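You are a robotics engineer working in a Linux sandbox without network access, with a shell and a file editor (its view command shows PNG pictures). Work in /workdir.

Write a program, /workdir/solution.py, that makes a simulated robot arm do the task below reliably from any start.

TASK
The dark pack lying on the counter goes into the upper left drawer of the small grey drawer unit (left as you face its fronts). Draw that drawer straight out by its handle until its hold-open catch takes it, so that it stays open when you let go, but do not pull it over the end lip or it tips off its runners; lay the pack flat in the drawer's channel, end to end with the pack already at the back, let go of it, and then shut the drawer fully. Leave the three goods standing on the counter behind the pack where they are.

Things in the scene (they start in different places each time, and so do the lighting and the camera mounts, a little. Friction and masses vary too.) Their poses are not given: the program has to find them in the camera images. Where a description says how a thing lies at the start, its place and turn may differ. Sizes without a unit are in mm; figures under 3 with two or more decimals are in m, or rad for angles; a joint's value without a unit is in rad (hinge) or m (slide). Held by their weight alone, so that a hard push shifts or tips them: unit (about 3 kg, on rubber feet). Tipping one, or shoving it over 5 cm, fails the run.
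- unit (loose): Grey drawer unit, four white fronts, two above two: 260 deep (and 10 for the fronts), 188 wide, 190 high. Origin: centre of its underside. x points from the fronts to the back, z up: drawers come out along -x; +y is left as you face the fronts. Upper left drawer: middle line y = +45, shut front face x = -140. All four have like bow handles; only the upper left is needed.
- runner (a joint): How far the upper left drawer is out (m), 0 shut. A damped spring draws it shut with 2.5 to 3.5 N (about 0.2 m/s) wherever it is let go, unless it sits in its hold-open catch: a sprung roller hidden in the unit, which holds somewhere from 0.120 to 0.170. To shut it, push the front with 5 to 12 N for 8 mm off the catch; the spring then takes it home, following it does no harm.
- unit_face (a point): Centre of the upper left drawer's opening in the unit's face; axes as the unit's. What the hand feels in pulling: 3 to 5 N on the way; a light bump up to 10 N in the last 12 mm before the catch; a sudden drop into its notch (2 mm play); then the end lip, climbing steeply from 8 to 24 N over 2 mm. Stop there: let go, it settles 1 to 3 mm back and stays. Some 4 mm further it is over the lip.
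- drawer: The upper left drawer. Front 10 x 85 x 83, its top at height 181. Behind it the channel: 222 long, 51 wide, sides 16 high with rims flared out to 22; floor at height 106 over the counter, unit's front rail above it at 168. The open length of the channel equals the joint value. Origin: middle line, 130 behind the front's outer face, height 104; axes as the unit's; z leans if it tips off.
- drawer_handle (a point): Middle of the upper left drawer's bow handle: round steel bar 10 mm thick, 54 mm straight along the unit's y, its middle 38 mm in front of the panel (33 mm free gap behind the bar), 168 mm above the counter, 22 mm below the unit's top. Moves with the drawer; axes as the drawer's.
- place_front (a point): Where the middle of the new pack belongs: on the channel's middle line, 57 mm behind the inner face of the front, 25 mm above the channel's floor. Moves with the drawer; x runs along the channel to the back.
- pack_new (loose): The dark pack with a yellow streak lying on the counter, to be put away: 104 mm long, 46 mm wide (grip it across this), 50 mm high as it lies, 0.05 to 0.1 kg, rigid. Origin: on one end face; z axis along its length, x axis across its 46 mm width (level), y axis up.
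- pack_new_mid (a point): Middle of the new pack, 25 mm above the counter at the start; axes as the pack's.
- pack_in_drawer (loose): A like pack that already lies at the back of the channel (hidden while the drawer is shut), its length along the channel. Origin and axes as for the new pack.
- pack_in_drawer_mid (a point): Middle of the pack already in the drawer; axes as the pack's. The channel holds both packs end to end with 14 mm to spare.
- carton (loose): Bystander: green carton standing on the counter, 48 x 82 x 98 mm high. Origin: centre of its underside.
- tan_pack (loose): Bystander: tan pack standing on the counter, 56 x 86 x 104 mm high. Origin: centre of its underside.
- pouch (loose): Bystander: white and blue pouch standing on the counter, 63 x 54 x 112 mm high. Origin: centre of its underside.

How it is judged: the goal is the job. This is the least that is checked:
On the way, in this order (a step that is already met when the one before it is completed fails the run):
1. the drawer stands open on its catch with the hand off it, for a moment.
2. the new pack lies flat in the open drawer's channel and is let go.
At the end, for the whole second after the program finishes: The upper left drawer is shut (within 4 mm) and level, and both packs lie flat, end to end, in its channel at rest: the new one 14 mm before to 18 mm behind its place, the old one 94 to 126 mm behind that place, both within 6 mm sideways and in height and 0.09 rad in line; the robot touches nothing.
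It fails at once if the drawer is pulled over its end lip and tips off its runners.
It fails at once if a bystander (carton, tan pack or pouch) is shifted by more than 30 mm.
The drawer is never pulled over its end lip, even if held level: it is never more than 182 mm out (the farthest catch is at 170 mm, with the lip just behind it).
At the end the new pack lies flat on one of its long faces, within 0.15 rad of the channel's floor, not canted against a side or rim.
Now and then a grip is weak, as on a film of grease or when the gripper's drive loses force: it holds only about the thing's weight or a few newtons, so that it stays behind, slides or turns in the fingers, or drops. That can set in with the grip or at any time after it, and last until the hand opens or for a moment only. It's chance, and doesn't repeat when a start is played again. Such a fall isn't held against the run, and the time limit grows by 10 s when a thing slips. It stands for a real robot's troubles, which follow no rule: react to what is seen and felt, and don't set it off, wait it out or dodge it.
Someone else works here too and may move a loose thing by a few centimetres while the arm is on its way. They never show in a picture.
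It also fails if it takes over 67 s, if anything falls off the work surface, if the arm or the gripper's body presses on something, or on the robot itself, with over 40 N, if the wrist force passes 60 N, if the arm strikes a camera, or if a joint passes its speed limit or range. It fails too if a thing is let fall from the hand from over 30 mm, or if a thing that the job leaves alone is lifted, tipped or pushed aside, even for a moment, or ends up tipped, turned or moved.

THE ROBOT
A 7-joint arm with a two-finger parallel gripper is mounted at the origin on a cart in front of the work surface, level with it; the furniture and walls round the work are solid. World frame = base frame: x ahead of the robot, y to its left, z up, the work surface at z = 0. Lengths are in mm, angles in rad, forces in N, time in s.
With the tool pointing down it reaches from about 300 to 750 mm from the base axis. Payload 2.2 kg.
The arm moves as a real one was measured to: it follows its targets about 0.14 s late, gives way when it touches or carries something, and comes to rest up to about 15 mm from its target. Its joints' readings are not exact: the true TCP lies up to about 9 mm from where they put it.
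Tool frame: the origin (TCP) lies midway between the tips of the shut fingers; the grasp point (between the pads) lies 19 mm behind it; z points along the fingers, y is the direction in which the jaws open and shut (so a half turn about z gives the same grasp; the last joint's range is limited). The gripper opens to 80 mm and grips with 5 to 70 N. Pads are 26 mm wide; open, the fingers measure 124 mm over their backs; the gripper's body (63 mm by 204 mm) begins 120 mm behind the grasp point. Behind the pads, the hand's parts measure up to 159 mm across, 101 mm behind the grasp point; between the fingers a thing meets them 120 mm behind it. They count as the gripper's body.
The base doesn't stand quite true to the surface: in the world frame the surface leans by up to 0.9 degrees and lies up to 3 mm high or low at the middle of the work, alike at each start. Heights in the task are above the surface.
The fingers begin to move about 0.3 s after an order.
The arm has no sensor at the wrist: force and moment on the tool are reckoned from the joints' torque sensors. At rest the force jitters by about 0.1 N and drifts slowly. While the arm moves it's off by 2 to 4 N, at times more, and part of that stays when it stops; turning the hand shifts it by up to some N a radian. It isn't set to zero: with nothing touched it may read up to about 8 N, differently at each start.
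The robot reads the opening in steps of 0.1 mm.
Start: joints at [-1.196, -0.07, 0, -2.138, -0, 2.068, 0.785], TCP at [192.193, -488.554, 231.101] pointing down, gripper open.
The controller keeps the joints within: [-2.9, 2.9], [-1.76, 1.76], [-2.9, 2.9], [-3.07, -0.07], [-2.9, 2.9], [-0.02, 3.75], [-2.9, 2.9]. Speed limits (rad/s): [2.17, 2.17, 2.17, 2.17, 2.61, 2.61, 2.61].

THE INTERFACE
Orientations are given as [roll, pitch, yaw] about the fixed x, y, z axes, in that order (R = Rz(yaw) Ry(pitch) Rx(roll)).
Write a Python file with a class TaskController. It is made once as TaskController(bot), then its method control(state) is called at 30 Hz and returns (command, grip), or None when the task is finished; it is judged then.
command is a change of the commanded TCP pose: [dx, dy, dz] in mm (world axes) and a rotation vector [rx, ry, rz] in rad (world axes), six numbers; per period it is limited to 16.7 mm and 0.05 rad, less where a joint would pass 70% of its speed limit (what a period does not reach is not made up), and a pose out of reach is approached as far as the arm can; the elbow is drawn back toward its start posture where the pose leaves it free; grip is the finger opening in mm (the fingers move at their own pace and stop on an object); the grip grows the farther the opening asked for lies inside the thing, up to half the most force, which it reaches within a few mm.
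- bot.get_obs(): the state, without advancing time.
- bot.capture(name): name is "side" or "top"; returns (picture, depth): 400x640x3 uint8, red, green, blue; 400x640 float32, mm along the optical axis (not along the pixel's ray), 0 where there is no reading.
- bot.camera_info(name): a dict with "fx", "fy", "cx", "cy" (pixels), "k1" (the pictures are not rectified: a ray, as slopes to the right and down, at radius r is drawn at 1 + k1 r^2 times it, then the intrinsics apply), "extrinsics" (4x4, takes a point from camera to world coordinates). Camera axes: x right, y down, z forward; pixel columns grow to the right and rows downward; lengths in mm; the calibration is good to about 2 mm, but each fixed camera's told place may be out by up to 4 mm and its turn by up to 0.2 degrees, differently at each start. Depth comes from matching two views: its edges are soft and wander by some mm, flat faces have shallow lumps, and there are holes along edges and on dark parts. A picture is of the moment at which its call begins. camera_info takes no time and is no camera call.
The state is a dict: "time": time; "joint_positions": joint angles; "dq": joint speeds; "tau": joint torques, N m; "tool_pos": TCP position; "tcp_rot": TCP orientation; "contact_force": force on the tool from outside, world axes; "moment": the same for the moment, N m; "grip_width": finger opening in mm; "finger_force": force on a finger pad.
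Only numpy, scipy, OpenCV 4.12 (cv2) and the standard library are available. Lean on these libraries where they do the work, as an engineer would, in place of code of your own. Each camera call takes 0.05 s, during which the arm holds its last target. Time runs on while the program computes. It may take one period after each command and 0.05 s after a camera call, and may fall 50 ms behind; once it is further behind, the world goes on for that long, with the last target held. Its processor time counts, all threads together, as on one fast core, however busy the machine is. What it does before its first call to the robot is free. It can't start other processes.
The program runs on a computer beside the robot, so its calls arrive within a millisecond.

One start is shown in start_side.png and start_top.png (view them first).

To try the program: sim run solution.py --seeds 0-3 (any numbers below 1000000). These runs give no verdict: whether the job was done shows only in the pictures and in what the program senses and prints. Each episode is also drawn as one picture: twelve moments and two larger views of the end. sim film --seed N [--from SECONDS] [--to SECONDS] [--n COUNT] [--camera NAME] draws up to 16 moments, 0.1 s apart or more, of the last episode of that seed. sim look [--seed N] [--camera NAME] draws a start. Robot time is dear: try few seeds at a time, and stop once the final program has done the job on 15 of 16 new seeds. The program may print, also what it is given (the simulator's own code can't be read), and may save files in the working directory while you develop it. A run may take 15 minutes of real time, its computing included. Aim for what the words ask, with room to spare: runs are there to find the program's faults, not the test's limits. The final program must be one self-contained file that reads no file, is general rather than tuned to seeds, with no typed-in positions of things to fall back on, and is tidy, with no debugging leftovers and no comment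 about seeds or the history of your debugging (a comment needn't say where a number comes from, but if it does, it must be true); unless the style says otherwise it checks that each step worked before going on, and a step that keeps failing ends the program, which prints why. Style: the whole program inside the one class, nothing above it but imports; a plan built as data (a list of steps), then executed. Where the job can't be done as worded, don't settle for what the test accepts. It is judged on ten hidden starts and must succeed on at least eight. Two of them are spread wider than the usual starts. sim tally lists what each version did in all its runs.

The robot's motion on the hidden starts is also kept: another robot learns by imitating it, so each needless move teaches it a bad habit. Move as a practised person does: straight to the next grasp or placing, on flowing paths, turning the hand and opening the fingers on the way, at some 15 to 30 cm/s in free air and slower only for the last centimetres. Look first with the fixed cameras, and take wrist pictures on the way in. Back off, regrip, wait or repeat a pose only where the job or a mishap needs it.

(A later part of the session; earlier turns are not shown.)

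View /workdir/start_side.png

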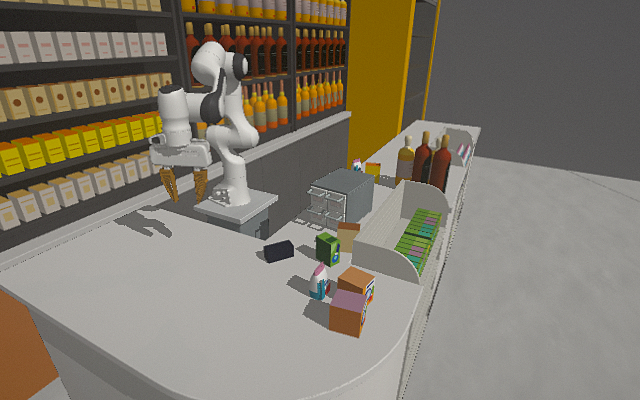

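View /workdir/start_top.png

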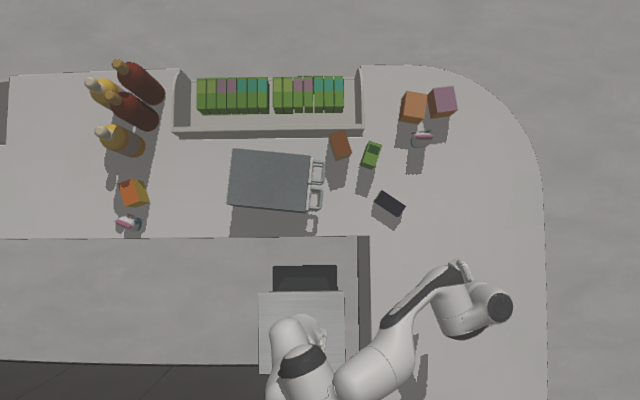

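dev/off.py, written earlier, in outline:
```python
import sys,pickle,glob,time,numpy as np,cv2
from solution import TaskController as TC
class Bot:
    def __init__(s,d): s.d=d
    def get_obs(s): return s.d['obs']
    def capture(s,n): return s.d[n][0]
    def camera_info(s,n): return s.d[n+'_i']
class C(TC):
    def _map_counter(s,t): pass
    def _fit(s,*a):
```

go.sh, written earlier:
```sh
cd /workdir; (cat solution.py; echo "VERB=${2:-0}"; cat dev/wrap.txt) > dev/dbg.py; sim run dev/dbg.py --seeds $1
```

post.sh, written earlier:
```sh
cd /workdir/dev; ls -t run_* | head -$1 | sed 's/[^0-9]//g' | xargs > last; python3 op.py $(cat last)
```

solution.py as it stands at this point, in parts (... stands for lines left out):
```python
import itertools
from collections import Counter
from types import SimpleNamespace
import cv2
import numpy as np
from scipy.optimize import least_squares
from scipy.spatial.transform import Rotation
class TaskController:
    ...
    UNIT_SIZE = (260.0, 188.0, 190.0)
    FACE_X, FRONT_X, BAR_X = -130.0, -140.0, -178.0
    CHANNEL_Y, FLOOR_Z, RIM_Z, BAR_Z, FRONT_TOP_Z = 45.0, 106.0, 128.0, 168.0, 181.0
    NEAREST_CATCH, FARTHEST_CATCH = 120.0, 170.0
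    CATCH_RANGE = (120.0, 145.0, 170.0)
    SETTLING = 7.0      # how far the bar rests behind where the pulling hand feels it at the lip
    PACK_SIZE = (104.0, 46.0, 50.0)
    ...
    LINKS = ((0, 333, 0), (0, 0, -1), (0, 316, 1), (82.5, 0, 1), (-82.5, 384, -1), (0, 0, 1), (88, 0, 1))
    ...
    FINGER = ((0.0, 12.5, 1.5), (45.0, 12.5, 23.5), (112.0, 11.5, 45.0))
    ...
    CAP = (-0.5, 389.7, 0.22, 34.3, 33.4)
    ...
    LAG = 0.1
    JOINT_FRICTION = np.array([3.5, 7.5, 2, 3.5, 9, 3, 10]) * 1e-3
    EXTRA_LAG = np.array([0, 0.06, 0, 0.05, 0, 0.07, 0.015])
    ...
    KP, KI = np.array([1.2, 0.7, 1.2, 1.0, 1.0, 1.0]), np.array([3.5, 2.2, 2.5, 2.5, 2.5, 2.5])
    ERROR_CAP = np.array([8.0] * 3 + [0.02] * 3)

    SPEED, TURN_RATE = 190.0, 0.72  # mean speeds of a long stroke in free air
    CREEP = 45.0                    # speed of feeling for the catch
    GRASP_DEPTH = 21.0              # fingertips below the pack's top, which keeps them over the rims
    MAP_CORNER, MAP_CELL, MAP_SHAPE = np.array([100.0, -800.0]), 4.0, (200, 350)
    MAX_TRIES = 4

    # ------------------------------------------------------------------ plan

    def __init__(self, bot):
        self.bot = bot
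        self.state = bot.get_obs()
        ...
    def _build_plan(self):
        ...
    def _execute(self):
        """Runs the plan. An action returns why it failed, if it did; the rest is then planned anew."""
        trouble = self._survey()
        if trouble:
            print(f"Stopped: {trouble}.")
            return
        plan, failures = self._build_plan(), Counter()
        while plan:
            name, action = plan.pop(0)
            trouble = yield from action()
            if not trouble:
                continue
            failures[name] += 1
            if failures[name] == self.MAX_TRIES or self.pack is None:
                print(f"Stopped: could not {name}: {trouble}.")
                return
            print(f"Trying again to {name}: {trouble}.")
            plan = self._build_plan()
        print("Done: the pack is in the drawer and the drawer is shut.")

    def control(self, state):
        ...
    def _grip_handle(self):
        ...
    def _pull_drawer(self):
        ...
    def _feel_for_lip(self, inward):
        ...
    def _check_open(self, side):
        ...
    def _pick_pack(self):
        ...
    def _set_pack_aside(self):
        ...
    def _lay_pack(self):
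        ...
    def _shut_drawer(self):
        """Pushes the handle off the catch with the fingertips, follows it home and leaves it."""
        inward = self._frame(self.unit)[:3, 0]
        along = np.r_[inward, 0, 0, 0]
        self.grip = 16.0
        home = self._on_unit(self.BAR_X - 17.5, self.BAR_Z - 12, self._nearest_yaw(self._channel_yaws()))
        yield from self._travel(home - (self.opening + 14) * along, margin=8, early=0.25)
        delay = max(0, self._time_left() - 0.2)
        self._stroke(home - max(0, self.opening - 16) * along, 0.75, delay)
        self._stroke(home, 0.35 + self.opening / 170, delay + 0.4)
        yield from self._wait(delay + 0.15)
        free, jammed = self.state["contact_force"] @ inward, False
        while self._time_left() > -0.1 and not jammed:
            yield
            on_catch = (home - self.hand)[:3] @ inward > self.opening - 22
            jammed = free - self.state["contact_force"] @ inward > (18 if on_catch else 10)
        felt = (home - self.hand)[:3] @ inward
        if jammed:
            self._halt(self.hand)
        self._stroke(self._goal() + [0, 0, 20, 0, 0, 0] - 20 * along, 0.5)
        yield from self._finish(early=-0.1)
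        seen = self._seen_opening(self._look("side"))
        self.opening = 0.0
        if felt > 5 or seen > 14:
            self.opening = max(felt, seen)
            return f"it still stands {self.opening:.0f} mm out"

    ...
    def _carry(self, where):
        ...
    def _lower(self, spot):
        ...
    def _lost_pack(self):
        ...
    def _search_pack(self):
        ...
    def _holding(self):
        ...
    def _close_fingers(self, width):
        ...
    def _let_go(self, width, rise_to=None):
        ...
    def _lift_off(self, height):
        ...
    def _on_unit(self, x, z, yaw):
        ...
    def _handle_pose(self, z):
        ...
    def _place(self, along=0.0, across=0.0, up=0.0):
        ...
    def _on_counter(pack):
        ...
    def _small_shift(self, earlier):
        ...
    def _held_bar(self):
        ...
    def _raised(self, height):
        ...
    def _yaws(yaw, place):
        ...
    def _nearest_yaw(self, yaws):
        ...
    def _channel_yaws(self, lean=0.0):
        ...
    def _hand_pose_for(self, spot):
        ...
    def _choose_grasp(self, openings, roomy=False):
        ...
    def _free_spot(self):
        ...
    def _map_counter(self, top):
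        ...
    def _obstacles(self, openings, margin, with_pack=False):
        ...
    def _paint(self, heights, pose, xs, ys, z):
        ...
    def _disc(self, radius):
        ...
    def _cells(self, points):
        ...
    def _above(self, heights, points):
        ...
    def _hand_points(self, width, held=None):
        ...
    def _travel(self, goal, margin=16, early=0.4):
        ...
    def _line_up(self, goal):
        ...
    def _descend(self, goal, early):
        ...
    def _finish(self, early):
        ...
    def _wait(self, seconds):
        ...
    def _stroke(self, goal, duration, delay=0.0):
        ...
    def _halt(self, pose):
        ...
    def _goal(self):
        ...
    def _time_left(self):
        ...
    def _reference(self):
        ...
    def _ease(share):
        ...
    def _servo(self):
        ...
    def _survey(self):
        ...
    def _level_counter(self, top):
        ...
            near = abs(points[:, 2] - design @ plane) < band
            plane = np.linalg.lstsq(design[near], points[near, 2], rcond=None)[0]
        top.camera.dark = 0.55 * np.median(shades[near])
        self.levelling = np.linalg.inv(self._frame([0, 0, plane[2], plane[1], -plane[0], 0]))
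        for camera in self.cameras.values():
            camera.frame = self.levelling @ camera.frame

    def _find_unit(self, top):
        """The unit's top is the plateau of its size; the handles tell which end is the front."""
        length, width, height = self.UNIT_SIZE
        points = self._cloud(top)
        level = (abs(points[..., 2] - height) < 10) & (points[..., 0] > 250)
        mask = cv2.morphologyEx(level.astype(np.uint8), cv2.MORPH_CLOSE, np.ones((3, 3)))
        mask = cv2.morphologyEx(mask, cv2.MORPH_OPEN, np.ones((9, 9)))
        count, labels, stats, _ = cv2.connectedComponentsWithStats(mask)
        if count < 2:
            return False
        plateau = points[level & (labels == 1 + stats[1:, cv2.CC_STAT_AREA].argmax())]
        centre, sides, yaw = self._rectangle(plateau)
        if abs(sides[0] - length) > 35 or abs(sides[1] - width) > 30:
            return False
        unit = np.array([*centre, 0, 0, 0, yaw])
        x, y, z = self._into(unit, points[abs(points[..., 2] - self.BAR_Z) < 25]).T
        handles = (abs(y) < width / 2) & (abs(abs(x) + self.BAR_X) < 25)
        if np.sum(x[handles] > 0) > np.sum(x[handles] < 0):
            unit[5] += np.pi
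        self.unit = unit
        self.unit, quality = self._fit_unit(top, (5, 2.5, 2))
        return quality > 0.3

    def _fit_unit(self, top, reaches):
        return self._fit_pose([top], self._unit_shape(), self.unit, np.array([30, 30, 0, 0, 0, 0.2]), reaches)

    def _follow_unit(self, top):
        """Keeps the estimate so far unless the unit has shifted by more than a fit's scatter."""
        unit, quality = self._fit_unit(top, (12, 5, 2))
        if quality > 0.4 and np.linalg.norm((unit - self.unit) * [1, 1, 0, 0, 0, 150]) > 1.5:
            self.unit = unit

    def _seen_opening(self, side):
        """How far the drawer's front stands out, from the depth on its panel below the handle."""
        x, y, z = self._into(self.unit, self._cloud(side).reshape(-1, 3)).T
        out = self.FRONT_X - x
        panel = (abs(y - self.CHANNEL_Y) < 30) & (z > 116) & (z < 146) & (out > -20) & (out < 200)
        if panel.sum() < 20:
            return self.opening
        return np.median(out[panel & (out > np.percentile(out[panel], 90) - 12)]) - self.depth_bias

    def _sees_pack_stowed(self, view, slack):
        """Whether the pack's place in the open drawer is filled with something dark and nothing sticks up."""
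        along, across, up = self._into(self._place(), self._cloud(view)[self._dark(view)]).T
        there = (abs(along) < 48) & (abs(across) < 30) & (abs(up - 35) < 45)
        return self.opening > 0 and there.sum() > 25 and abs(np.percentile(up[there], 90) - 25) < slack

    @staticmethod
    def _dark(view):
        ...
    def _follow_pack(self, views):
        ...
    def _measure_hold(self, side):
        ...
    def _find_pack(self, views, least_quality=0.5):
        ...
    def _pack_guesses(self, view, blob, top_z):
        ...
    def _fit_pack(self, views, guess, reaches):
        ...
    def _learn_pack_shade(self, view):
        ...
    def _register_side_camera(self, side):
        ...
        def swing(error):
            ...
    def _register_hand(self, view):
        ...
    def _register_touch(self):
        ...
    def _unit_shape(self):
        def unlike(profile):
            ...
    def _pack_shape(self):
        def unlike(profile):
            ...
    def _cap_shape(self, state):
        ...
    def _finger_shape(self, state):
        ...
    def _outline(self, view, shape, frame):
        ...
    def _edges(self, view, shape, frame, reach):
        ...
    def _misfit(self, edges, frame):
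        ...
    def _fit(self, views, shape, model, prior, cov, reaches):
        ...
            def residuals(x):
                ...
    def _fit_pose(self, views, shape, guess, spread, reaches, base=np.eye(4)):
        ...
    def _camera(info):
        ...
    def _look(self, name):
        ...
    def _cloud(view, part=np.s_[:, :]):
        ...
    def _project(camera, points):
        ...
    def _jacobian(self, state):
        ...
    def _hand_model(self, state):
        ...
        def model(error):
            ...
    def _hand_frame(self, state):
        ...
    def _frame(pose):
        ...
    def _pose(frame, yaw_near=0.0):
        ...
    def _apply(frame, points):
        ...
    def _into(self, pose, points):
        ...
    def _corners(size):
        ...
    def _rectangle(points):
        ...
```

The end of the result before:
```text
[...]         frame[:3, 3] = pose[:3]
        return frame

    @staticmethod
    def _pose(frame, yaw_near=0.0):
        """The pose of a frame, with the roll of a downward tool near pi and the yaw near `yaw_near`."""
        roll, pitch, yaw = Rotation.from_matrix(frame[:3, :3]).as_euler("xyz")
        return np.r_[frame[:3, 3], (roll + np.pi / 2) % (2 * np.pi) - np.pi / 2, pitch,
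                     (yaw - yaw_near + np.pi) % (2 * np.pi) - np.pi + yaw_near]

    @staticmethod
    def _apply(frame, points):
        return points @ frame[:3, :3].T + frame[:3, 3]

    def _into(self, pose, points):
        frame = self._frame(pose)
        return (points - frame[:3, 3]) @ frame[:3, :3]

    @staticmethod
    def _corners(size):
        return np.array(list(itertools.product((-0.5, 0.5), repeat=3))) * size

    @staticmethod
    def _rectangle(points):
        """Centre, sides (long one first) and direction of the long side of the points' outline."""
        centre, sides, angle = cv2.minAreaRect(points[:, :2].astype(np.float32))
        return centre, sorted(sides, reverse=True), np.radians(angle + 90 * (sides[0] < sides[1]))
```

```bash
cd /workdir && rm -rf __pycache__ && sim run solution.py --seeds 100-107 2>&1 | tail -80
```

```text
seed 100: ran (21.63 s, 0.05 s of it while the program computed)
  peaks (forces smoothed over 0.04 s; joint_speed as a share of its limit): {'wrist_N': 10.95, 'joint_speed': 0.36}
  printed:
    Done: the pack is in the drawer and the drawer is shut.
seed 101: ran (20.76 s, 0.11 s of it while the program computed)
  peaks (forces smoothed over 0.04 s; joint_speed as a share of its limit): {'wrist_N': 9.78, 'joint_speed': 0.64}
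  printed:
    Done: the pack is in the drawer and the drawer is shut.
seed 102: ran (20.72 s, 0.1 s of it while the program computed)
  peaks (forces smoothed over 0.04 s; joint_speed as a share of its limit): {'wrist_N': 10.39, 'joint_speed': 0.67}; upsets: ['pack_new was moved 26 mm at 2.1 s']
  printed:
    Done: the pack is in the drawer and the drawer is shut.
seed 103: ran (20.95 s, 0.1 s of it while the program computed)
  peaks (forces smoothed over 0.04 s; joint_speed as a share of its limit): {'wrist_N': 8.88, 'joint_speed': 0.66}; upsets: ['pack_new was moved 18 mm at 1.7 s']
  printed:
    Done: the pack is in the drawer and the drawer is shut.
seed 104: ran (21.17 s, 0.05 s of it while the program computed)
  peaks (forces smoothed over 0.04 s; joint_speed as a share of its limit): {'wrist_N': 11.54, 'joint_speed': 0.5}
  printed:
    Done: the pack is in the drawer and the drawer is shut.
seed 105: ran (20.02 s, 0.11 s of it while the program computed)
  peaks (forces smoothed over 0.04 s; joint_speed as a share of its limit): {'wrist_N': 9.18, 'joint_speed': 0.7}; upsets: ['pack_new was moved 29 mm at 6.9 s']
  printed:
    Done: the pack is in the drawer and the drawer is shut.
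seed 106: stopped at 67.00 s: out of time (67.0 s, 0.11 s of it while the program computed)
  peaks (forces smoothed over 0.04 s; joint_speed as a share of its limit): {'wrist_N': 11.87, 'joint_speed': 0.66}
  printed:
    Trying again to lay the pack in: the pack does not go down into the channel.
    Trying again to lay the pack in: the pack does not go down into the channel.
    Trying again to lay the pack in: the pack does not go down into the channel.
seed 107: ran (21.17 s, 0.05 s of it while the program computed)
  peaks (forces smoothed over 0.04 s; joint_speed as a share of its limit): {'wrist_N': 9.66, 'joint_speed': 0.67}
  printed:
    Done: the pack is in the drawer and the drawer is shut.
seed 100 drawn, picture: /workdir/pics/film_63_100.png
seed 101 drawn, picture: /workdir/pics/film_63_101.png
seed 102 drawn, picture: /workdir/pics/film_63_102.png
seed 103 drawn, picture: /workdir/pics/film_63_103.png
seed 104 drawn, picture: /workdir/pics/film_63_104.png
seed 105 drawn, picture: /workdir/pics/film_63_105.png
seed 106 drawn, picture: /workdir/pics/film_63_106.png
seed 107 drawn, picture: /workdir/pics/film_63_107.png
8 run
```

View /workdir/pics/film_63_106.png

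```bash
cd /workdir && cat dev/go.sh; ls dev; cat dev/post.sh; cat dev/pl.py; cat dev/sv.py
```

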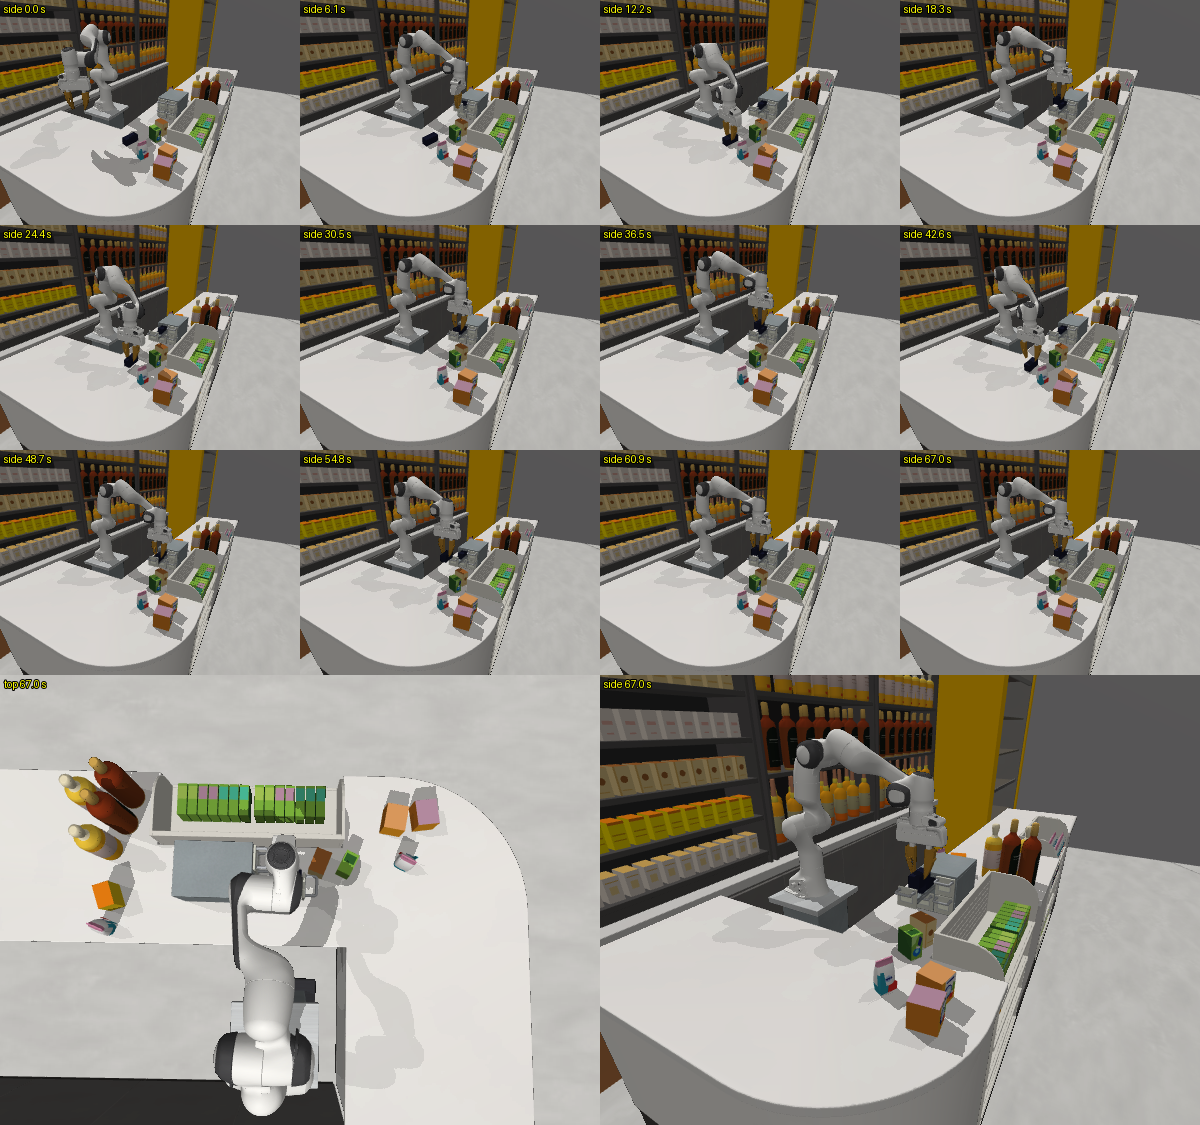

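```text
cd /workdir; (cat solution.py; echo "VERB=${2:-0};INJ=${3:-0}"; cat dev/wrap.txt) > dev/dbg.py; sim run dev/dbg.py --seeds $1
cal.py
cap0.pkl
cap1.pkl
cap2.pkl
cap3.pkl
cap385054.pkl
cap387422.pkl
cap389937.pkl
cap390060.pkl
cap390847.pkl
cap392818.pkl
cap393205.pkl
cap395149.pkl
cap396799.pkl
cap399788.pkl
cap4.pkl
cap403622.pkl
cap412605.pkl
cap413824.pkl
cap414680.pkl
cap417050.pkl
cap421050.pkl
cap5.pkl
d.png
dbg.py
e1.py
e1_0.pkl
e1_1.pkl
go.sh
grab.py
h.py
hd.py
hd2.py
idn.py
idn2.py
last
lat.py
off.py
off2.py
op.py
pl.py
post.sh
pp.py
rect.py
run_382318.pkl
run_384849.pkl
run_387422.pkl
run_390847.pkl
run_391129.pkl
run_392818.pkl
run_396799.pkl
run_399788.pkl
run_400074.pkl
run_403622.pkl
run_408457.pkl
run_409594.pkl
run_412605.pkl
run_413050.pkl
run_414680.pkl
run_415268.pkl
run_415506.pkl
run_415608.pkl
run_416684.pkl
run_417021.pkl
run_417050.pkl
s.png
simt.py
sp.py
st.py
steps.txt
sv.py
t.png
tu.py
v.py
wrap.txt
cd /workdir/dev; ls -t run_* | head -$1 | sed 's/[^0-9]//g' | xargs > last; python3 op.py $(cat last)
import sys,pickle,numpy as np
np.set_printoptions(precision=1,suppress=True,linewidth=200)
d=pickle.load(open('/workdir/dev/run_%s.pkl'%sys.argv[1],'rb'));L=d['L'];u=d['unit'];a,b,k=map(float,sys.argv[2:5])
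c,s=np.cos(u[5]),np.sin(u[5]);R=np.array([[c,-s,0],[s,c,0],[0,0,1]])
for r in L[(L[:,0]>=a)&(L[:,0]<=b)][::int(k)]:
    print('%.2f'%r[0],(r[1:4]-u[:3])@R,'err',(r[1:4]-r[7:10])@R,(r[4:7]-r[10:13])*1000,'cmd',(r[13:16]-r[1:4])@R,'F',r[19:22]@R,r[22:25])
from v import *
import sys
d=pickle.load(open('run_%s.pkl'%sys.argv[1],'rb'));T=[]
idx=list(map(int,sys.argv[2:])) or range(len(d['views']))
for i in idx:
    v=d['views'][i];n='top' if 'top' in v else 'side';im,dep=v[n][0]
    sl=np.s_[120:280,250:430] if n=='top' else np.s_[140:276,240:393]
    a=cv2.resize(im[sl][...,::-1],(480,427),interpolation=cv2.INTER_CUBIC);cv2.putText(a,'%d t=%.1f'%(i,v['obs']['time']),(5,20),0,.7,(0,0,255),2);T.append(a)
T+=[T[0]*0]*(-len(T)%4)
cv2.imwrite('d.png',np.vstack([np.hstack(T[i:i+4]) for i in range(0,len(T),4)]))
```

```bash
cd /workdir && cat dev/wrap.txt; sim film --seed 106 --from 14 --to 23 --n 16 --camera side
```

```text

import pickle, time as _t
_Base=TaskController
class TaskController(_Base):
    def __init__(s,bot):
        s.L=[];s.V=[];s.ev=[];s.phase=''
        np.set_printoptions(precision=2,suppress=True,linewidth=200)
        super().__init__(bot);s.key=int(bot.camera_info('top')['extrinsics'][0,3]*1000)
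    def P(s,*a):
        print('%.2f'%s.state['time'],*a)
    def _look(s,n):
        v=super()._look(n);s.V.append({n:[(v.picture,v.depth)],n+'_i':s.bot.camera_info(n),'obs':v.state,'unit':s.unit,'pack':s.pack,'held':s.held,'opening':s.opening,'err':s.arm_error.copy()});return v
    def _fit(s,*a):
        f=super()._fit(*a);s.q=round(f.quality,2);return f
    def _register_hand(s,v):
        a=s._hand_frame(v.state)[:3,3];super()._register_hand(v)
        if VERB: s.P('hand',v.name,s.q,s._hand_frame(v.state)[:3,3]-a)
    def _measure_hold(s,v):
        a=s.held.copy();super()._measure_hold(v);s.P('hold',s.q,a[[0,2,4]],s.held[[0,2,4]])
    def _follow_pack(s,v):
        a=s.pack.copy();r=super()._follow_pack(v);s.P('pack',r,s.q,s.pack-a);return r
    def _seen_opening(s,v):
        r=super()._seen_opening(v);s.P('seen %.1f had %.1f'%(r,s.opening));return r
    def _lower(s,p):
        r=yield from super()._lower(p);s.P('short',r,'off',s._into(p,s._apply(s._frame(s.hand),s.held[:3])) if s.held is not None else '');return r
    def _register_touch(s):
        a=s.hand.copy();super()._register_touch();s.P('touch %.1f'%(s.BAR_X-s._into(s.unit,a[:3])[0]),(s.hand-a)[:3],s.arm_error*([1000]*7+[1]*3))
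    def _follow_unit(s,t):
        a=s.unit.copy();super()._follow_unit(t)
        if (a!=s.unit).any(): s.P('UNIT moved',s.q,s.unit-a)
    def _sees_pack_stowed(s,view,slack):
        along, across, up = s._into(s._place(), s._cloud(view)[s._dark(view)]).T
        there = (abs(along) < 48) & (abs(across) < 30) & (abs(up - 35) < 45)
        s.P('stow',there.sum(),np.percentile(np.r_[up[there],0],[50,80,92,98]));return super()._sees_pack_stowed(view,slack)
    def _build_plan(s):
        def w(n,a):
            def g():
                s.ev.append((s.state['time'],n))
                if VERB: s.P('>>',n)
                return (yield from a())
            return n,g
        p=super()._build_plan();s.P('plan',len(p),s.key,s.unit[[0,1,5]],s.pack);return [w(*x) for x in p]
    def control(s,st):
        try: r=super().control(st)
        except Exception:
            import traceback;print(traceback.format_exc());r=None
        if INJ and r is not None:
            lay=[t for t,n in s.ev if n.startswith('lay')]
            if lay:
                if not hasattr(s,'t_inj'): s.t_inj=lay[0]+INJ[s.key%len(INJ)][0];s.P('INJECT',INJ[s.key%len(INJ)])
                if 0<=st['time']-s.t_inj<INJ[s.key%len(INJ)][1]: r=(r[0],47.)
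        s.L.append(np.r_[st['time'],s.hand,s.expected,s.sent,st['contact_force'],st['grip_width'],st['finger_force'],s.grip,s.trim,st['joint_positions']])
        if r is None: pickle.dump(dict(L=np.array(s.L),views=s.V,ev=s.ev,unit=s.unit),open('/workdir/dev/run_%d.pkl'%s.key,'wb'))
        return r
picture: /workdir/pics/part_0_106.png
```

```bash
cd /workdir && sed -i 's/        s.L.append(np.r_\[st/        if st["time"]>STOP: r=None\n&/' dev/wrap.txt && sed -i 's/VERB=${2:-0};/STOP=${STOP:-99};VERB=${2:-0};/' dev/go.sh && STOP=25 bash dev/go.sh 106 1
```

View /workdir/pics/part_0_106.png

```text
seed 106: ran (26.32 s, 0.14 s of it while the program computed)
  peaks (forces smoothed over 0.04 s; joint_speed as a share of its limit): {'wrist_N': 10.81, 'joint_speed': 0.66}
  printed:
    0.05 hand top 1.0 [ 1.52  0.94 -0.89]
    0.05 hand side 0.32 [ 0.43  0.61 -0.15]
    0.05 seen 4.4 had 0.0
    0.05 plan 5 381332 [600.97 205.64   1.55] [ 510.61 -366.05   25.      0.      0.      1.26]
    0.05 >> grip the handle
    3.51 hand top 1.0 [-3.64 -0.59 -3.03]
    3.51 UNIT moved 0.49 [13.51 -0.71  0.    0.    0.    0.02]
    3.59 hand side 0.55 [-0.6  -0.12  0.47]
    3.59 seen -1.8 had 0.0
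    5.24 touch 1.7 [-0.52  1.35 -0.51] [ 2.07  1.34  2.73 -4.04  5.39 -1.77 -0.56 -1.59 -1.45 -1.34]
    5.24 >> pull to the catch
    9.01 UNIT moved 0.61 [-0.12 -1.54  0.    0.    0.    0.  ]
    9.09 pack True 1.0 [0.06 0.44 0.   0.   0.   0.01]
    9.09 >> pick up the pack
    10.51 hand top 1.0 [-0.06 -0.04  0.06]
    10.59 hand side 0.95 [ 0.44  0.09 -0.  ]
    10.59 pack True 1.0 [ 0.01 -0.19  0.    0.    0.    0.  ]
    10.81 pack True 0.93 [-0.1   0.24  0.    0.    0.    0.  ]
    12.16 >> lay the pack in
    13.89 hand top 1.0 [ 0.14 -0.23  0.02]
    13.97 hand side 0.84 [-0.53 -0.11 -0.19]
    13.97 hold 0.58 [0.86 4.11 0.  ] [0.86 4.11 0.  ]
    15.49 short [ 1.96 -2.59 18.09] off [-2.6  -2.   18.09]
    16.16 hand top 0.97 [ 0.08 -0.23  0.05]
    16.24 hand side 0.8 [-0.02 -0.01 -0.21]
    16.24 hold 0.56 [0.86 4.11 0.  ] [0.86 4.11 0.  ]
    17.59 short [ 1.7  -1.54 17.64] off [-1.53 -1.75 17.64]
    18.26 hand top 1.0 [ 0.07 -0.05  0.06]
    18.34 hand side 0.78 [-0.21 -0.07 -0.07]
    18.34 hold 0.58 [0.86 4.11 0.  ] [0.86 4.11 0.  ]
    19.79 short [ 1.87 -1.7  17.81] off [-1.69 -1.91 17.81]
    20.49 hand top 0.97 [-0.03  0.06  0.05]
    20.57 hand side 0.82 [-0.04 -0.03 -0.21]
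    20.57 hold 0.29 [0.86 4.11 0.  ] [0.86 4.11 0.  ]
    21.93 short [ 2.38 -2.26 17.27] off [-2.26 -2.43 17.27]
    Trying again to lay the pack in: the pack does not go down into the channel.
    22.59 plan 4 381332 [614.36 203.39   1.57] [ 510.58 -365.55   25.      0.      0.      1.28]
    22.59 >> set the pack aside
    24.32 hand top 1.0 [-0.02  0.4  -0.15]
    24.41 hand side 0.71 [ 0.28  0.22 -0.1 ]
    24.41 hold 0.74 [0.86 4.11 0.  ] [0.86 4.11 0.  ]
seed 106 drawn, picture: /workdir/pics/film_64_106.png
1 run
```

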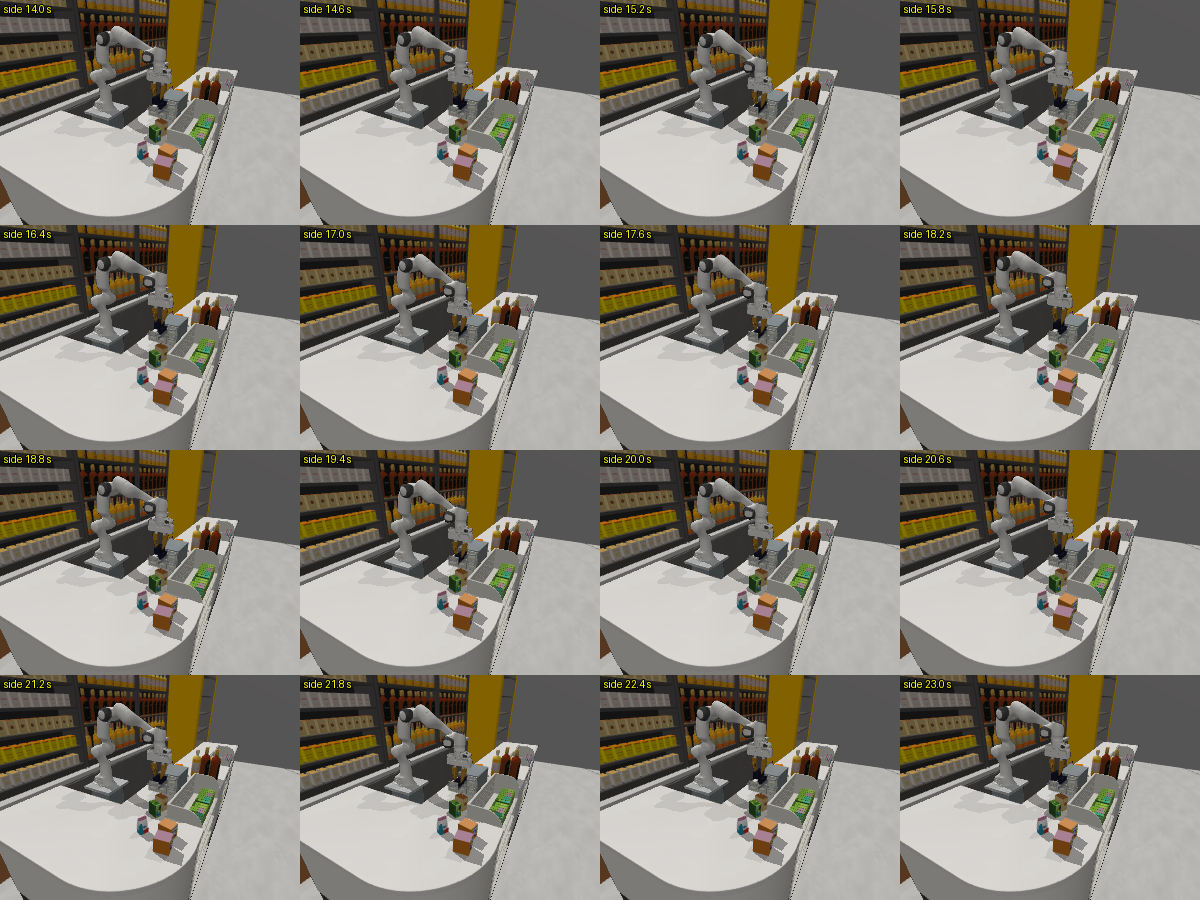

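```bash
cd /workdir/dev && cat off2.py | head -50; cat tu.py
```

```text
from off import *
for f in sorted(glob.glob('cap*.pkl')):
    d=pickle.load(open(f,'rb'));c=TC(Bot(d));t=time.time();r=c._survey();p=c._build_plan();t=time.time()-t
    g=c._choose_grasp([0] if len(p)>5 else c.CATCH_RANGE);t2=time.time()
    print(f,r,'%.2f'%t,len(p),round(c.depth_bias,1),g and (g.pose,g.width),c._free_spot() if len(p)>5 else '','%.3f'%(time.time()-t2))
from off import *
from types import SimpleNamespace as NS
rng=np.random.default_rng(0);E=[];P=[]
for f in sorted(glob.glob('run_*.pkl')):
    v=pickle.load(open(f,'rb'))['views'];c=TC(Bot({**v[0],**v[1]}));c._survey();u=c.unit.copy()
    V=[NS(name=n,camera=c.cameras[n],picture=w[n][0][0],depth=w[n][0][1],state=w['obs']) for w in v for n in('top','side') if n in w]
    nat=[np.linalg.norm((c._fit_unit(x,(12,5,2))[0]-u)*[1,1,0,0,0,150]).round(1) for x in V if x.name=='top'];e=[]
    for i in range(8):
        a=rng.uniform(0,6.3);c.unit=u+[30*np.cos(a),30*np.sin(a),0,0,0,rng.uniform(-.08,.08)];c._follow_unit(V[2]);e.append(np.linalg.norm((c.unit-u)*[1,1,0,0,0,150]))
    c.unit=u;p=[]
    if v[7:8] and 'side' in v[7] and v[7]['held'] is None and v[7]['opening']>100:
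      c.opening=v[7]['opening'];c.pack=v[7]['pack'];c._follow_pack(V[6:8]);k=c.pack.copy()
      for i in range(8):
        a=rng.uniform(0,6.3);r=rng.uniform(10,45);c.pack=k+[r*np.cos(a),r*np.sin(a),0,0,0,rng.uniform(-.3,.3)];ok=c._follow_pack(V[7:8]);d=c.pack-k;p.append(np.hypot(np.linalg.norm(d[:2]),50*np.sin(d[5])) if ok else -1)
    print(f,np.array(nat),np.array(e).round(),np.array(p).round())
```

```bash
cd /workdir/dev && cat > uv.py <<'E'
from off import *
from types import SimpleNamespace as NS
v=pickle.load(open('run_%s.pkl'%sys.argv[1],'rb'))['views'];c=TC(Bot({**v[0],**v[1]}));c._survey();u=c.unit.copy()
V=[NS(name=n,camera=c.cameras[n],picture=w[n][0][0],depth=w[n][0][1],state=w['obs'],u=w['unit']) for w in v for n in('top',) if n in w]
T=[]
for x in V[:4]:
    c.unit=u;f,q=c._fit_unit(x,(12,5,2));f2,q2=c._fit_unit(x,(3,2));print(f-u,q,f2-u,q2)
    K=5;x0,y0=140,140
    a=cv2.resize(x.picture[y0:y0+110,x0+20:x0+160][...,::-1],None,fx=K,fy=K,interpolation=cv2.INTER_CUBIC)
    sh=c._unit_shape()
    for p,col in((u,(0,0,255)),(f,(0,255,0))):
        pts=c._outline(x,sh,c._frame(p))[0]
        for px in c._project(x.camera,c._apply(c._frame(p),pts)): cv2.circle(a,tuple(((px-[x0+20,y0]+.5)*K).astype(int).tolist()),1,col,-1)
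    T.append(a)
cv2.imwrite('d.png',np.vstack([np.hstack(T[:2]),np.hstack(T[2:])]))
E
grep -n "import" off.py; python3 -c "import sys;exec(open('uv.py').read())" 381332
```

View /workdir/dev/d.png

```text
1:import sys,pickle,glob,time,numpy as np,cv2
3:from solution import TaskController as TC
[ 0.14 -0.4   0.    0.    0.   -0.  ] 0.7164179104477612 [-0.06 -0.07  0.    0.    0.    0.  ] 0.835820895522388
[13.51 -0.71  0.    0.    0.    0.02] 0.4925373134328358 [-0.67 -0.32  0.    0.    0.   -0.  ] 0.6417910447761194
[-0.62 -2.6   0.    0.    0.    0.02] 0.8656716417910447 [-0.76 -2.48  0.    0.    0.    0.02] 0.8507462686567164
[-0.58 -2.5   0.    0.    0.    0.02] 0.8208955223880597 [-0.7  -2.33  0.    0.    0.    0.02] 0.8507462686567164
```

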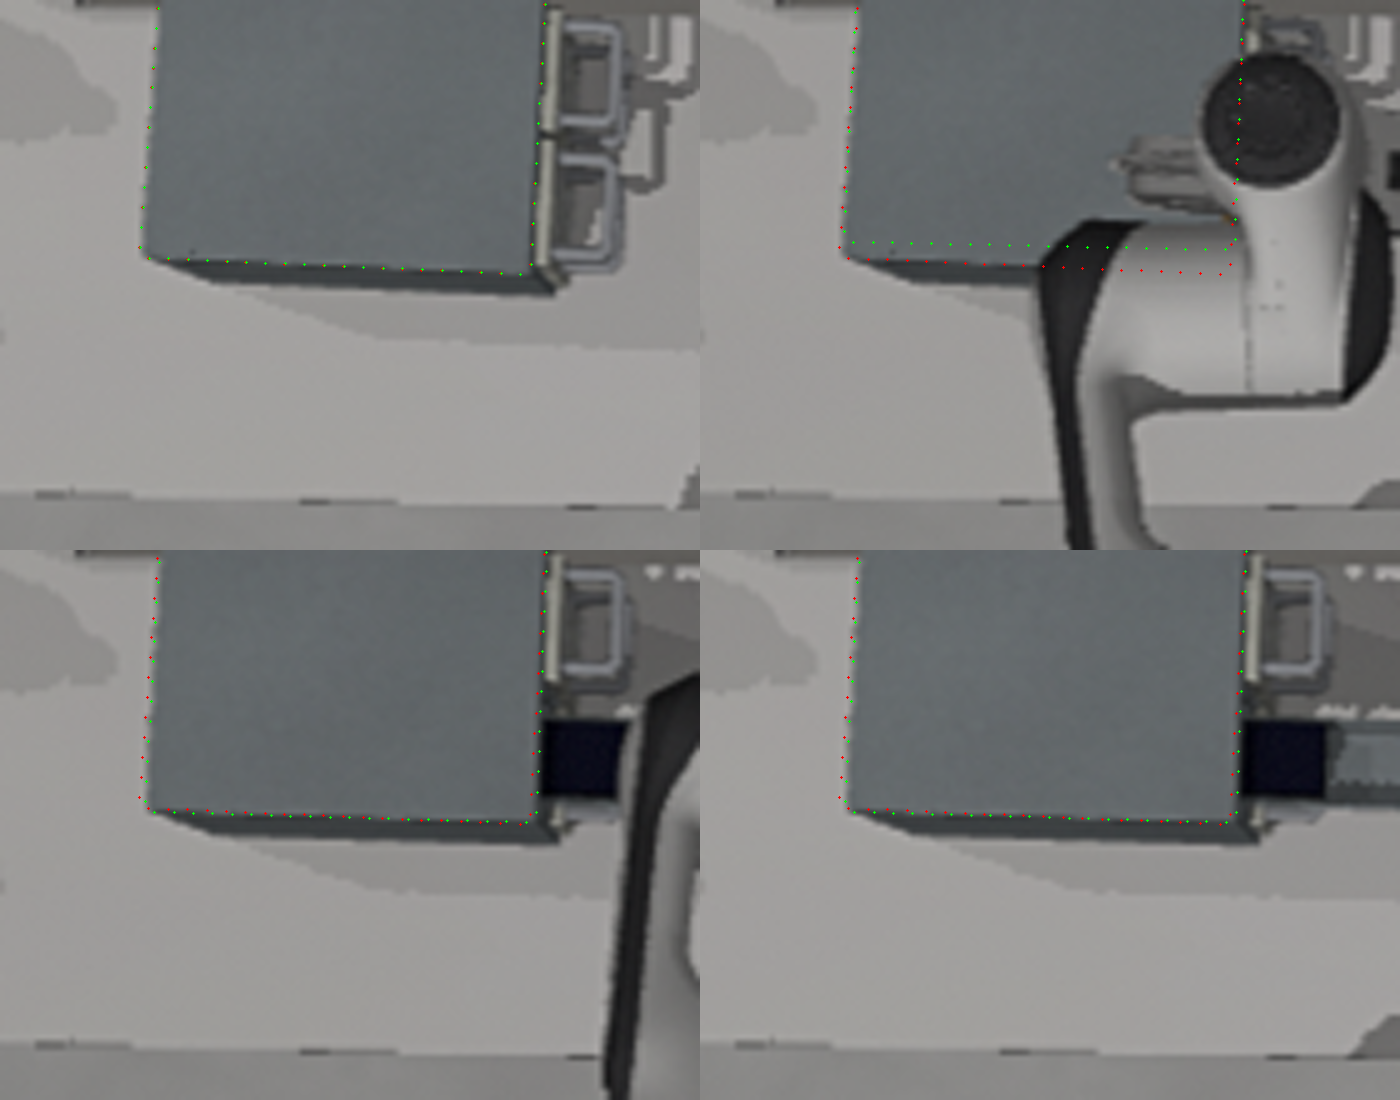

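```bash
cd /workdir && cp solution.py dev/sol_v1.py && python3 - <<'E'
s=open('solution.py').read()
a=s.index('    def _find_unit(self, top):');b=s.index('    def _seen_opening(self, side):')
new='''    def _find_unit(self, top):
        """The unit's top is the plateau of its size; the handles tell which end is the front."""
        length, width, _ = self.UNIT_SIZE
        points = self._cloud(top)
        plateau = self._plateau(points)
        if not len(plateau):
            return False
        centre, sides, yaw = self._rectangle(plateau)
        if abs(sides[0] - length) > 35 or abs(sides[1] - width) > 30:
            return False
        unit = np.array([*centre, 0, 0, 0, yaw])
        x, y, z = self._into(unit, points[abs(points[..., 2] - self.BAR_Z) < 25]).T
        handles = (abs(y) < width / 2) & (abs(abs(x) + self.BAR_X) < 25)
        if np.sum(x[handles] > 0) > np.sum(x[handles] < 0):
            unit[5] += np.pi
        self.unit, quality = self._fit_unit(top, [unit])
        return quality > 0.3

    def _plateau(self, points):
        """The largest patch of points at the height of the unit's top."""
        level = (abs(points[..., 2] - self.UNIT_SIZE[2]) < 10) & (points[..., 0] > 250)
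        mask = cv2.morphologyEx(level.astype(np.uint8), cv2.MORPH_CLOSE, np.ones((3, 3)))
        mask = cv2.morphologyEx(mask, cv2.MORPH_OPEN, np.ones((9, 9)))
        count, labels, stats, _ = cv2.connectedComponentsWithStats(mask)
        return points[level & (labels == 1 + stats[1:, cv2.CC_STAT_AREA].argmax())] if count > 1 else []

    def _fit_unit(self, top, guesses):
        """The best outline fit from narrow and wide searches; a wide one alone may take a neighbour's edge."""
        spread = np.array([30, 30, 0, 0, 0, 0.2])
        return max((self._fit_pose([top], self._unit_shape(), guess, spread, reaches)
                    for guess in guesses for reaches in ((3, 2), (7, 3, 2))), key=lambda fit: fit[1])

    def _follow_unit(self, top):
        """Keeps the estimate so far unless the unit has shifted by more than a fit's scatter."""
        guesses, plateau = [self.unit], self._plateau(self._cloud(top))
        if len(plateau):
            centre, _, yaw = self._rectangle(plateau)
            guesses.append(np.array([*centre, 0, 0, 0, yaw + np.pi * round((self.unit[5] - yaw) / np.pi)]))
        unit, quality = self._fit_unit(top, guesses)
        if quality > 0.4 and np.linalg.norm((unit - self.unit) * [1, 1, 0, 0, 0, 150]) > 1.5:
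            self.unit = unit

'''
s=s[:a]+new+s[b:]
s=s.replace("MAX_TRIES = 4","MAX_TRIES = 3                   # of a step that fails in the same way")
s=s.replace("""            failures[name] += 1
            if failures[name] == self.MAX_TRIES""","""            failures[name, trouble] += 1
            if failures[name, trouble] == self.MAX_TRIES""")
s=s.replace('''return f"it still stands {self.opening:.0f} mm out"''','''return "the drawer still stands out"''')
open('solution.py','w').write(s)
E
cd dev; cat > tu.py <<'E'
from off import *
from types import SimpleNamespace as NS
np.set_printoptions(linewidth=220,precision=2,suppress=True)
rng=np.random.default_rng(0);E=[];P=[]
W=np.array([1,1,0,0,0,150])
for f in sorted(glob.glob('run_*.pkl')):
    v=pickle.load(open(f,'rb'))['views'];c=TC(Bot({**v[0],**v[1]}));c._survey();u=c.unit.copy()
    V=[NS(name=n,camera=c.cameras[n],picture=w[n][0][0],depth=w[n][0][1],state=w['obs']) for w in v for n in('top',) if n in w][:5]
    nat=[];e=[];T=[];Q=[]
    for x in V:
        c.unit=u;t=time.process_time();c._follow_unit(x);T.append(time.process_time()-t);k=c.unit.copy();nat.append(np.linalg.norm((k-u)*W));ee=[];Q.append(c._fit_unit(x,[k])[1])
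        for i in range(8):
            a=rng.uniform(0,6.3);r=rng.uniform(5,45);c.unit=k+[r*np.cos(a),r*np.sin(a),0,0,0,rng.uniform(-.1,.1)];c._follow_unit(x);ee.append(np.linalg.norm((c.unit-k)*W))
        e.append(max(ee))
    print(f,'init %.1f'%np.linalg.norm((u-v[2]['unit'])*W),np.array(nat).round(1),np.array(e).round(1),np.array(Q),'%.3f'%max(T))
E
OMP_NUM_THREADS=1 python3 tu.py
```

```text
run_381332.pkl init 0.1 [0.  0.  3.5 3.6 3.2] [0.3 0.9 0.8 0.  0.6] [0.84 0.63 0.87 0.87 0.73] 0.019
run_382318.pkl init 0.0 [0. 0. 0. 0. 0.] [0.1 0.4 1.  0.7 0.7] [0.89 0.7  0.79 0.79 0.67] 0.018
run_384849.pkl init 0.1 [0. 0. 0. 0. 0.] [1.4 0.6 1.5 2.6 2.2] [0.83 0.65 0.89 0.89 0.8 ] 0.016
run_387422.pkl init 0.2 [0. 0. 0. 0. 0.] [0.2 0.4 1.2 1.1 1.3] [0.83 0.68 0.91 0.91 0.79] 0.016
run_390847.pkl init 0.0 [0. 0. 0. 0. 0.] [0.1 0.9 0.9 0.9 1.1] [0.73 0.51 0.84 0.85 0.69] 0.017
run_391129.pkl init 0.1 [0. 0. 0. 0. 0.] [0.3 1.1 1.4 1.3 1.2] [0.82 0.79 0.89 0.92 0.92] 0.016
run_392818.pkl init 0.1 [0. 0. 0. 0. 0.] [0.4 0.4 0.7 0.6 0.8] [0.65 0.6  0.74 0.76 0.65] 0.017
run_396799.pkl init 0.3 [0.  0.  0.  0.  1.6] [0.4 1.8 1.5 1.7 0.2] [0.8  0.67 0.89 0.89 0.77] 0.016
run_399788.pkl init 0.1 [0. 0. 0. 0. 0.] [0.2 0.4 1.9 0.9 1.1] [0.82 0.68 0.91 0.88 0.77] 0.017
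run_400074.pkl init 0.3 [0.  0.  3.4 3.3 3.4] [0.5 0.9 0.1 0.1 0. ] [0.8  0.68 0.89 0.91 0.91] 0.018
run_403622.pkl init 0.1 [0. 0. 0. 0. 0.] [0.2 0.3 0.2 0.6 1.5] [0.71 0.71 0.71 0.62 0.7 ] 0.016
run_408457.pkl init 0.1 [0.  0.  1.9 1.9 1.9] [0.5 0.7 0.1 0.1 0. ] [0.82 0.67 0.89 0.88 0.77] 0.017
run_409594.pkl init 0.1 [0. 0. 0. 0. 0.] [0.2 0.6 0.3 0.3 0.5] [0.9  0.72 0.99 0.99 0.82] 0.016
run_412605.pkl init 0.1 [0.  0.  2.1 2.1 2.2] [0.1 0.5 0.3 0.4 0.5] [0.82 0.66 0.9  0.9  0.82] 0.017
run_413050.pkl init 0.1 [0. 0. 0. 0. 0.] [0.4 0.3 1.  2.4 1. ] [0.6  0.6  0.66 0.64 0.66] 0.017
run_414680.pkl init 0.1 [0. 0. 0. 0. 0.] [0.1 0.7 0.7 0.7 0.7] [0.85 0.67 0.87 0.87 0.72] 0.015
run_415268.pkl init 0.0 [0. 0. 0. 0. 0.] [0.2 1.3 0.4 0.3 0.8] [0.97 0.66 0.96 0.97 0.81] 0.015
run_415506.pkl init 0.2 [0. 0. 0. 0. 0.] [2.7 0.6 0.5 0.4 1. ] [0.77 0.67 0.91 0.86 0.74] 0.016
run_415608.pkl init 0.2 [0. 0. 0. 0. 0.] [ 0.4 63.9  1.3  0.6  3.8] [0.73 0.55 0.68 0.73 0.67] 0.019
run_416684.pkl init 0.1 [0. 0. 0. 0. 0.] [0.2 0.3 0.5 0.6 0.6] [0.85 0.66 0.9  0.9  0.76] 0.016
run_417021.pkl init 0.1 [0. 0. 3. 3. 3.] [0.8 1.  0.7 0.3 0.3] [0.75 0.61 0.82 0.84 0.84] 0.017
run_417050.pkl init 0.1 [0. 0. 0. 0. 0.] [0.5 0.3 0.3 0.2 0.3] [0.74 0.66 0.85 0.85 0.75] 0.016
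```

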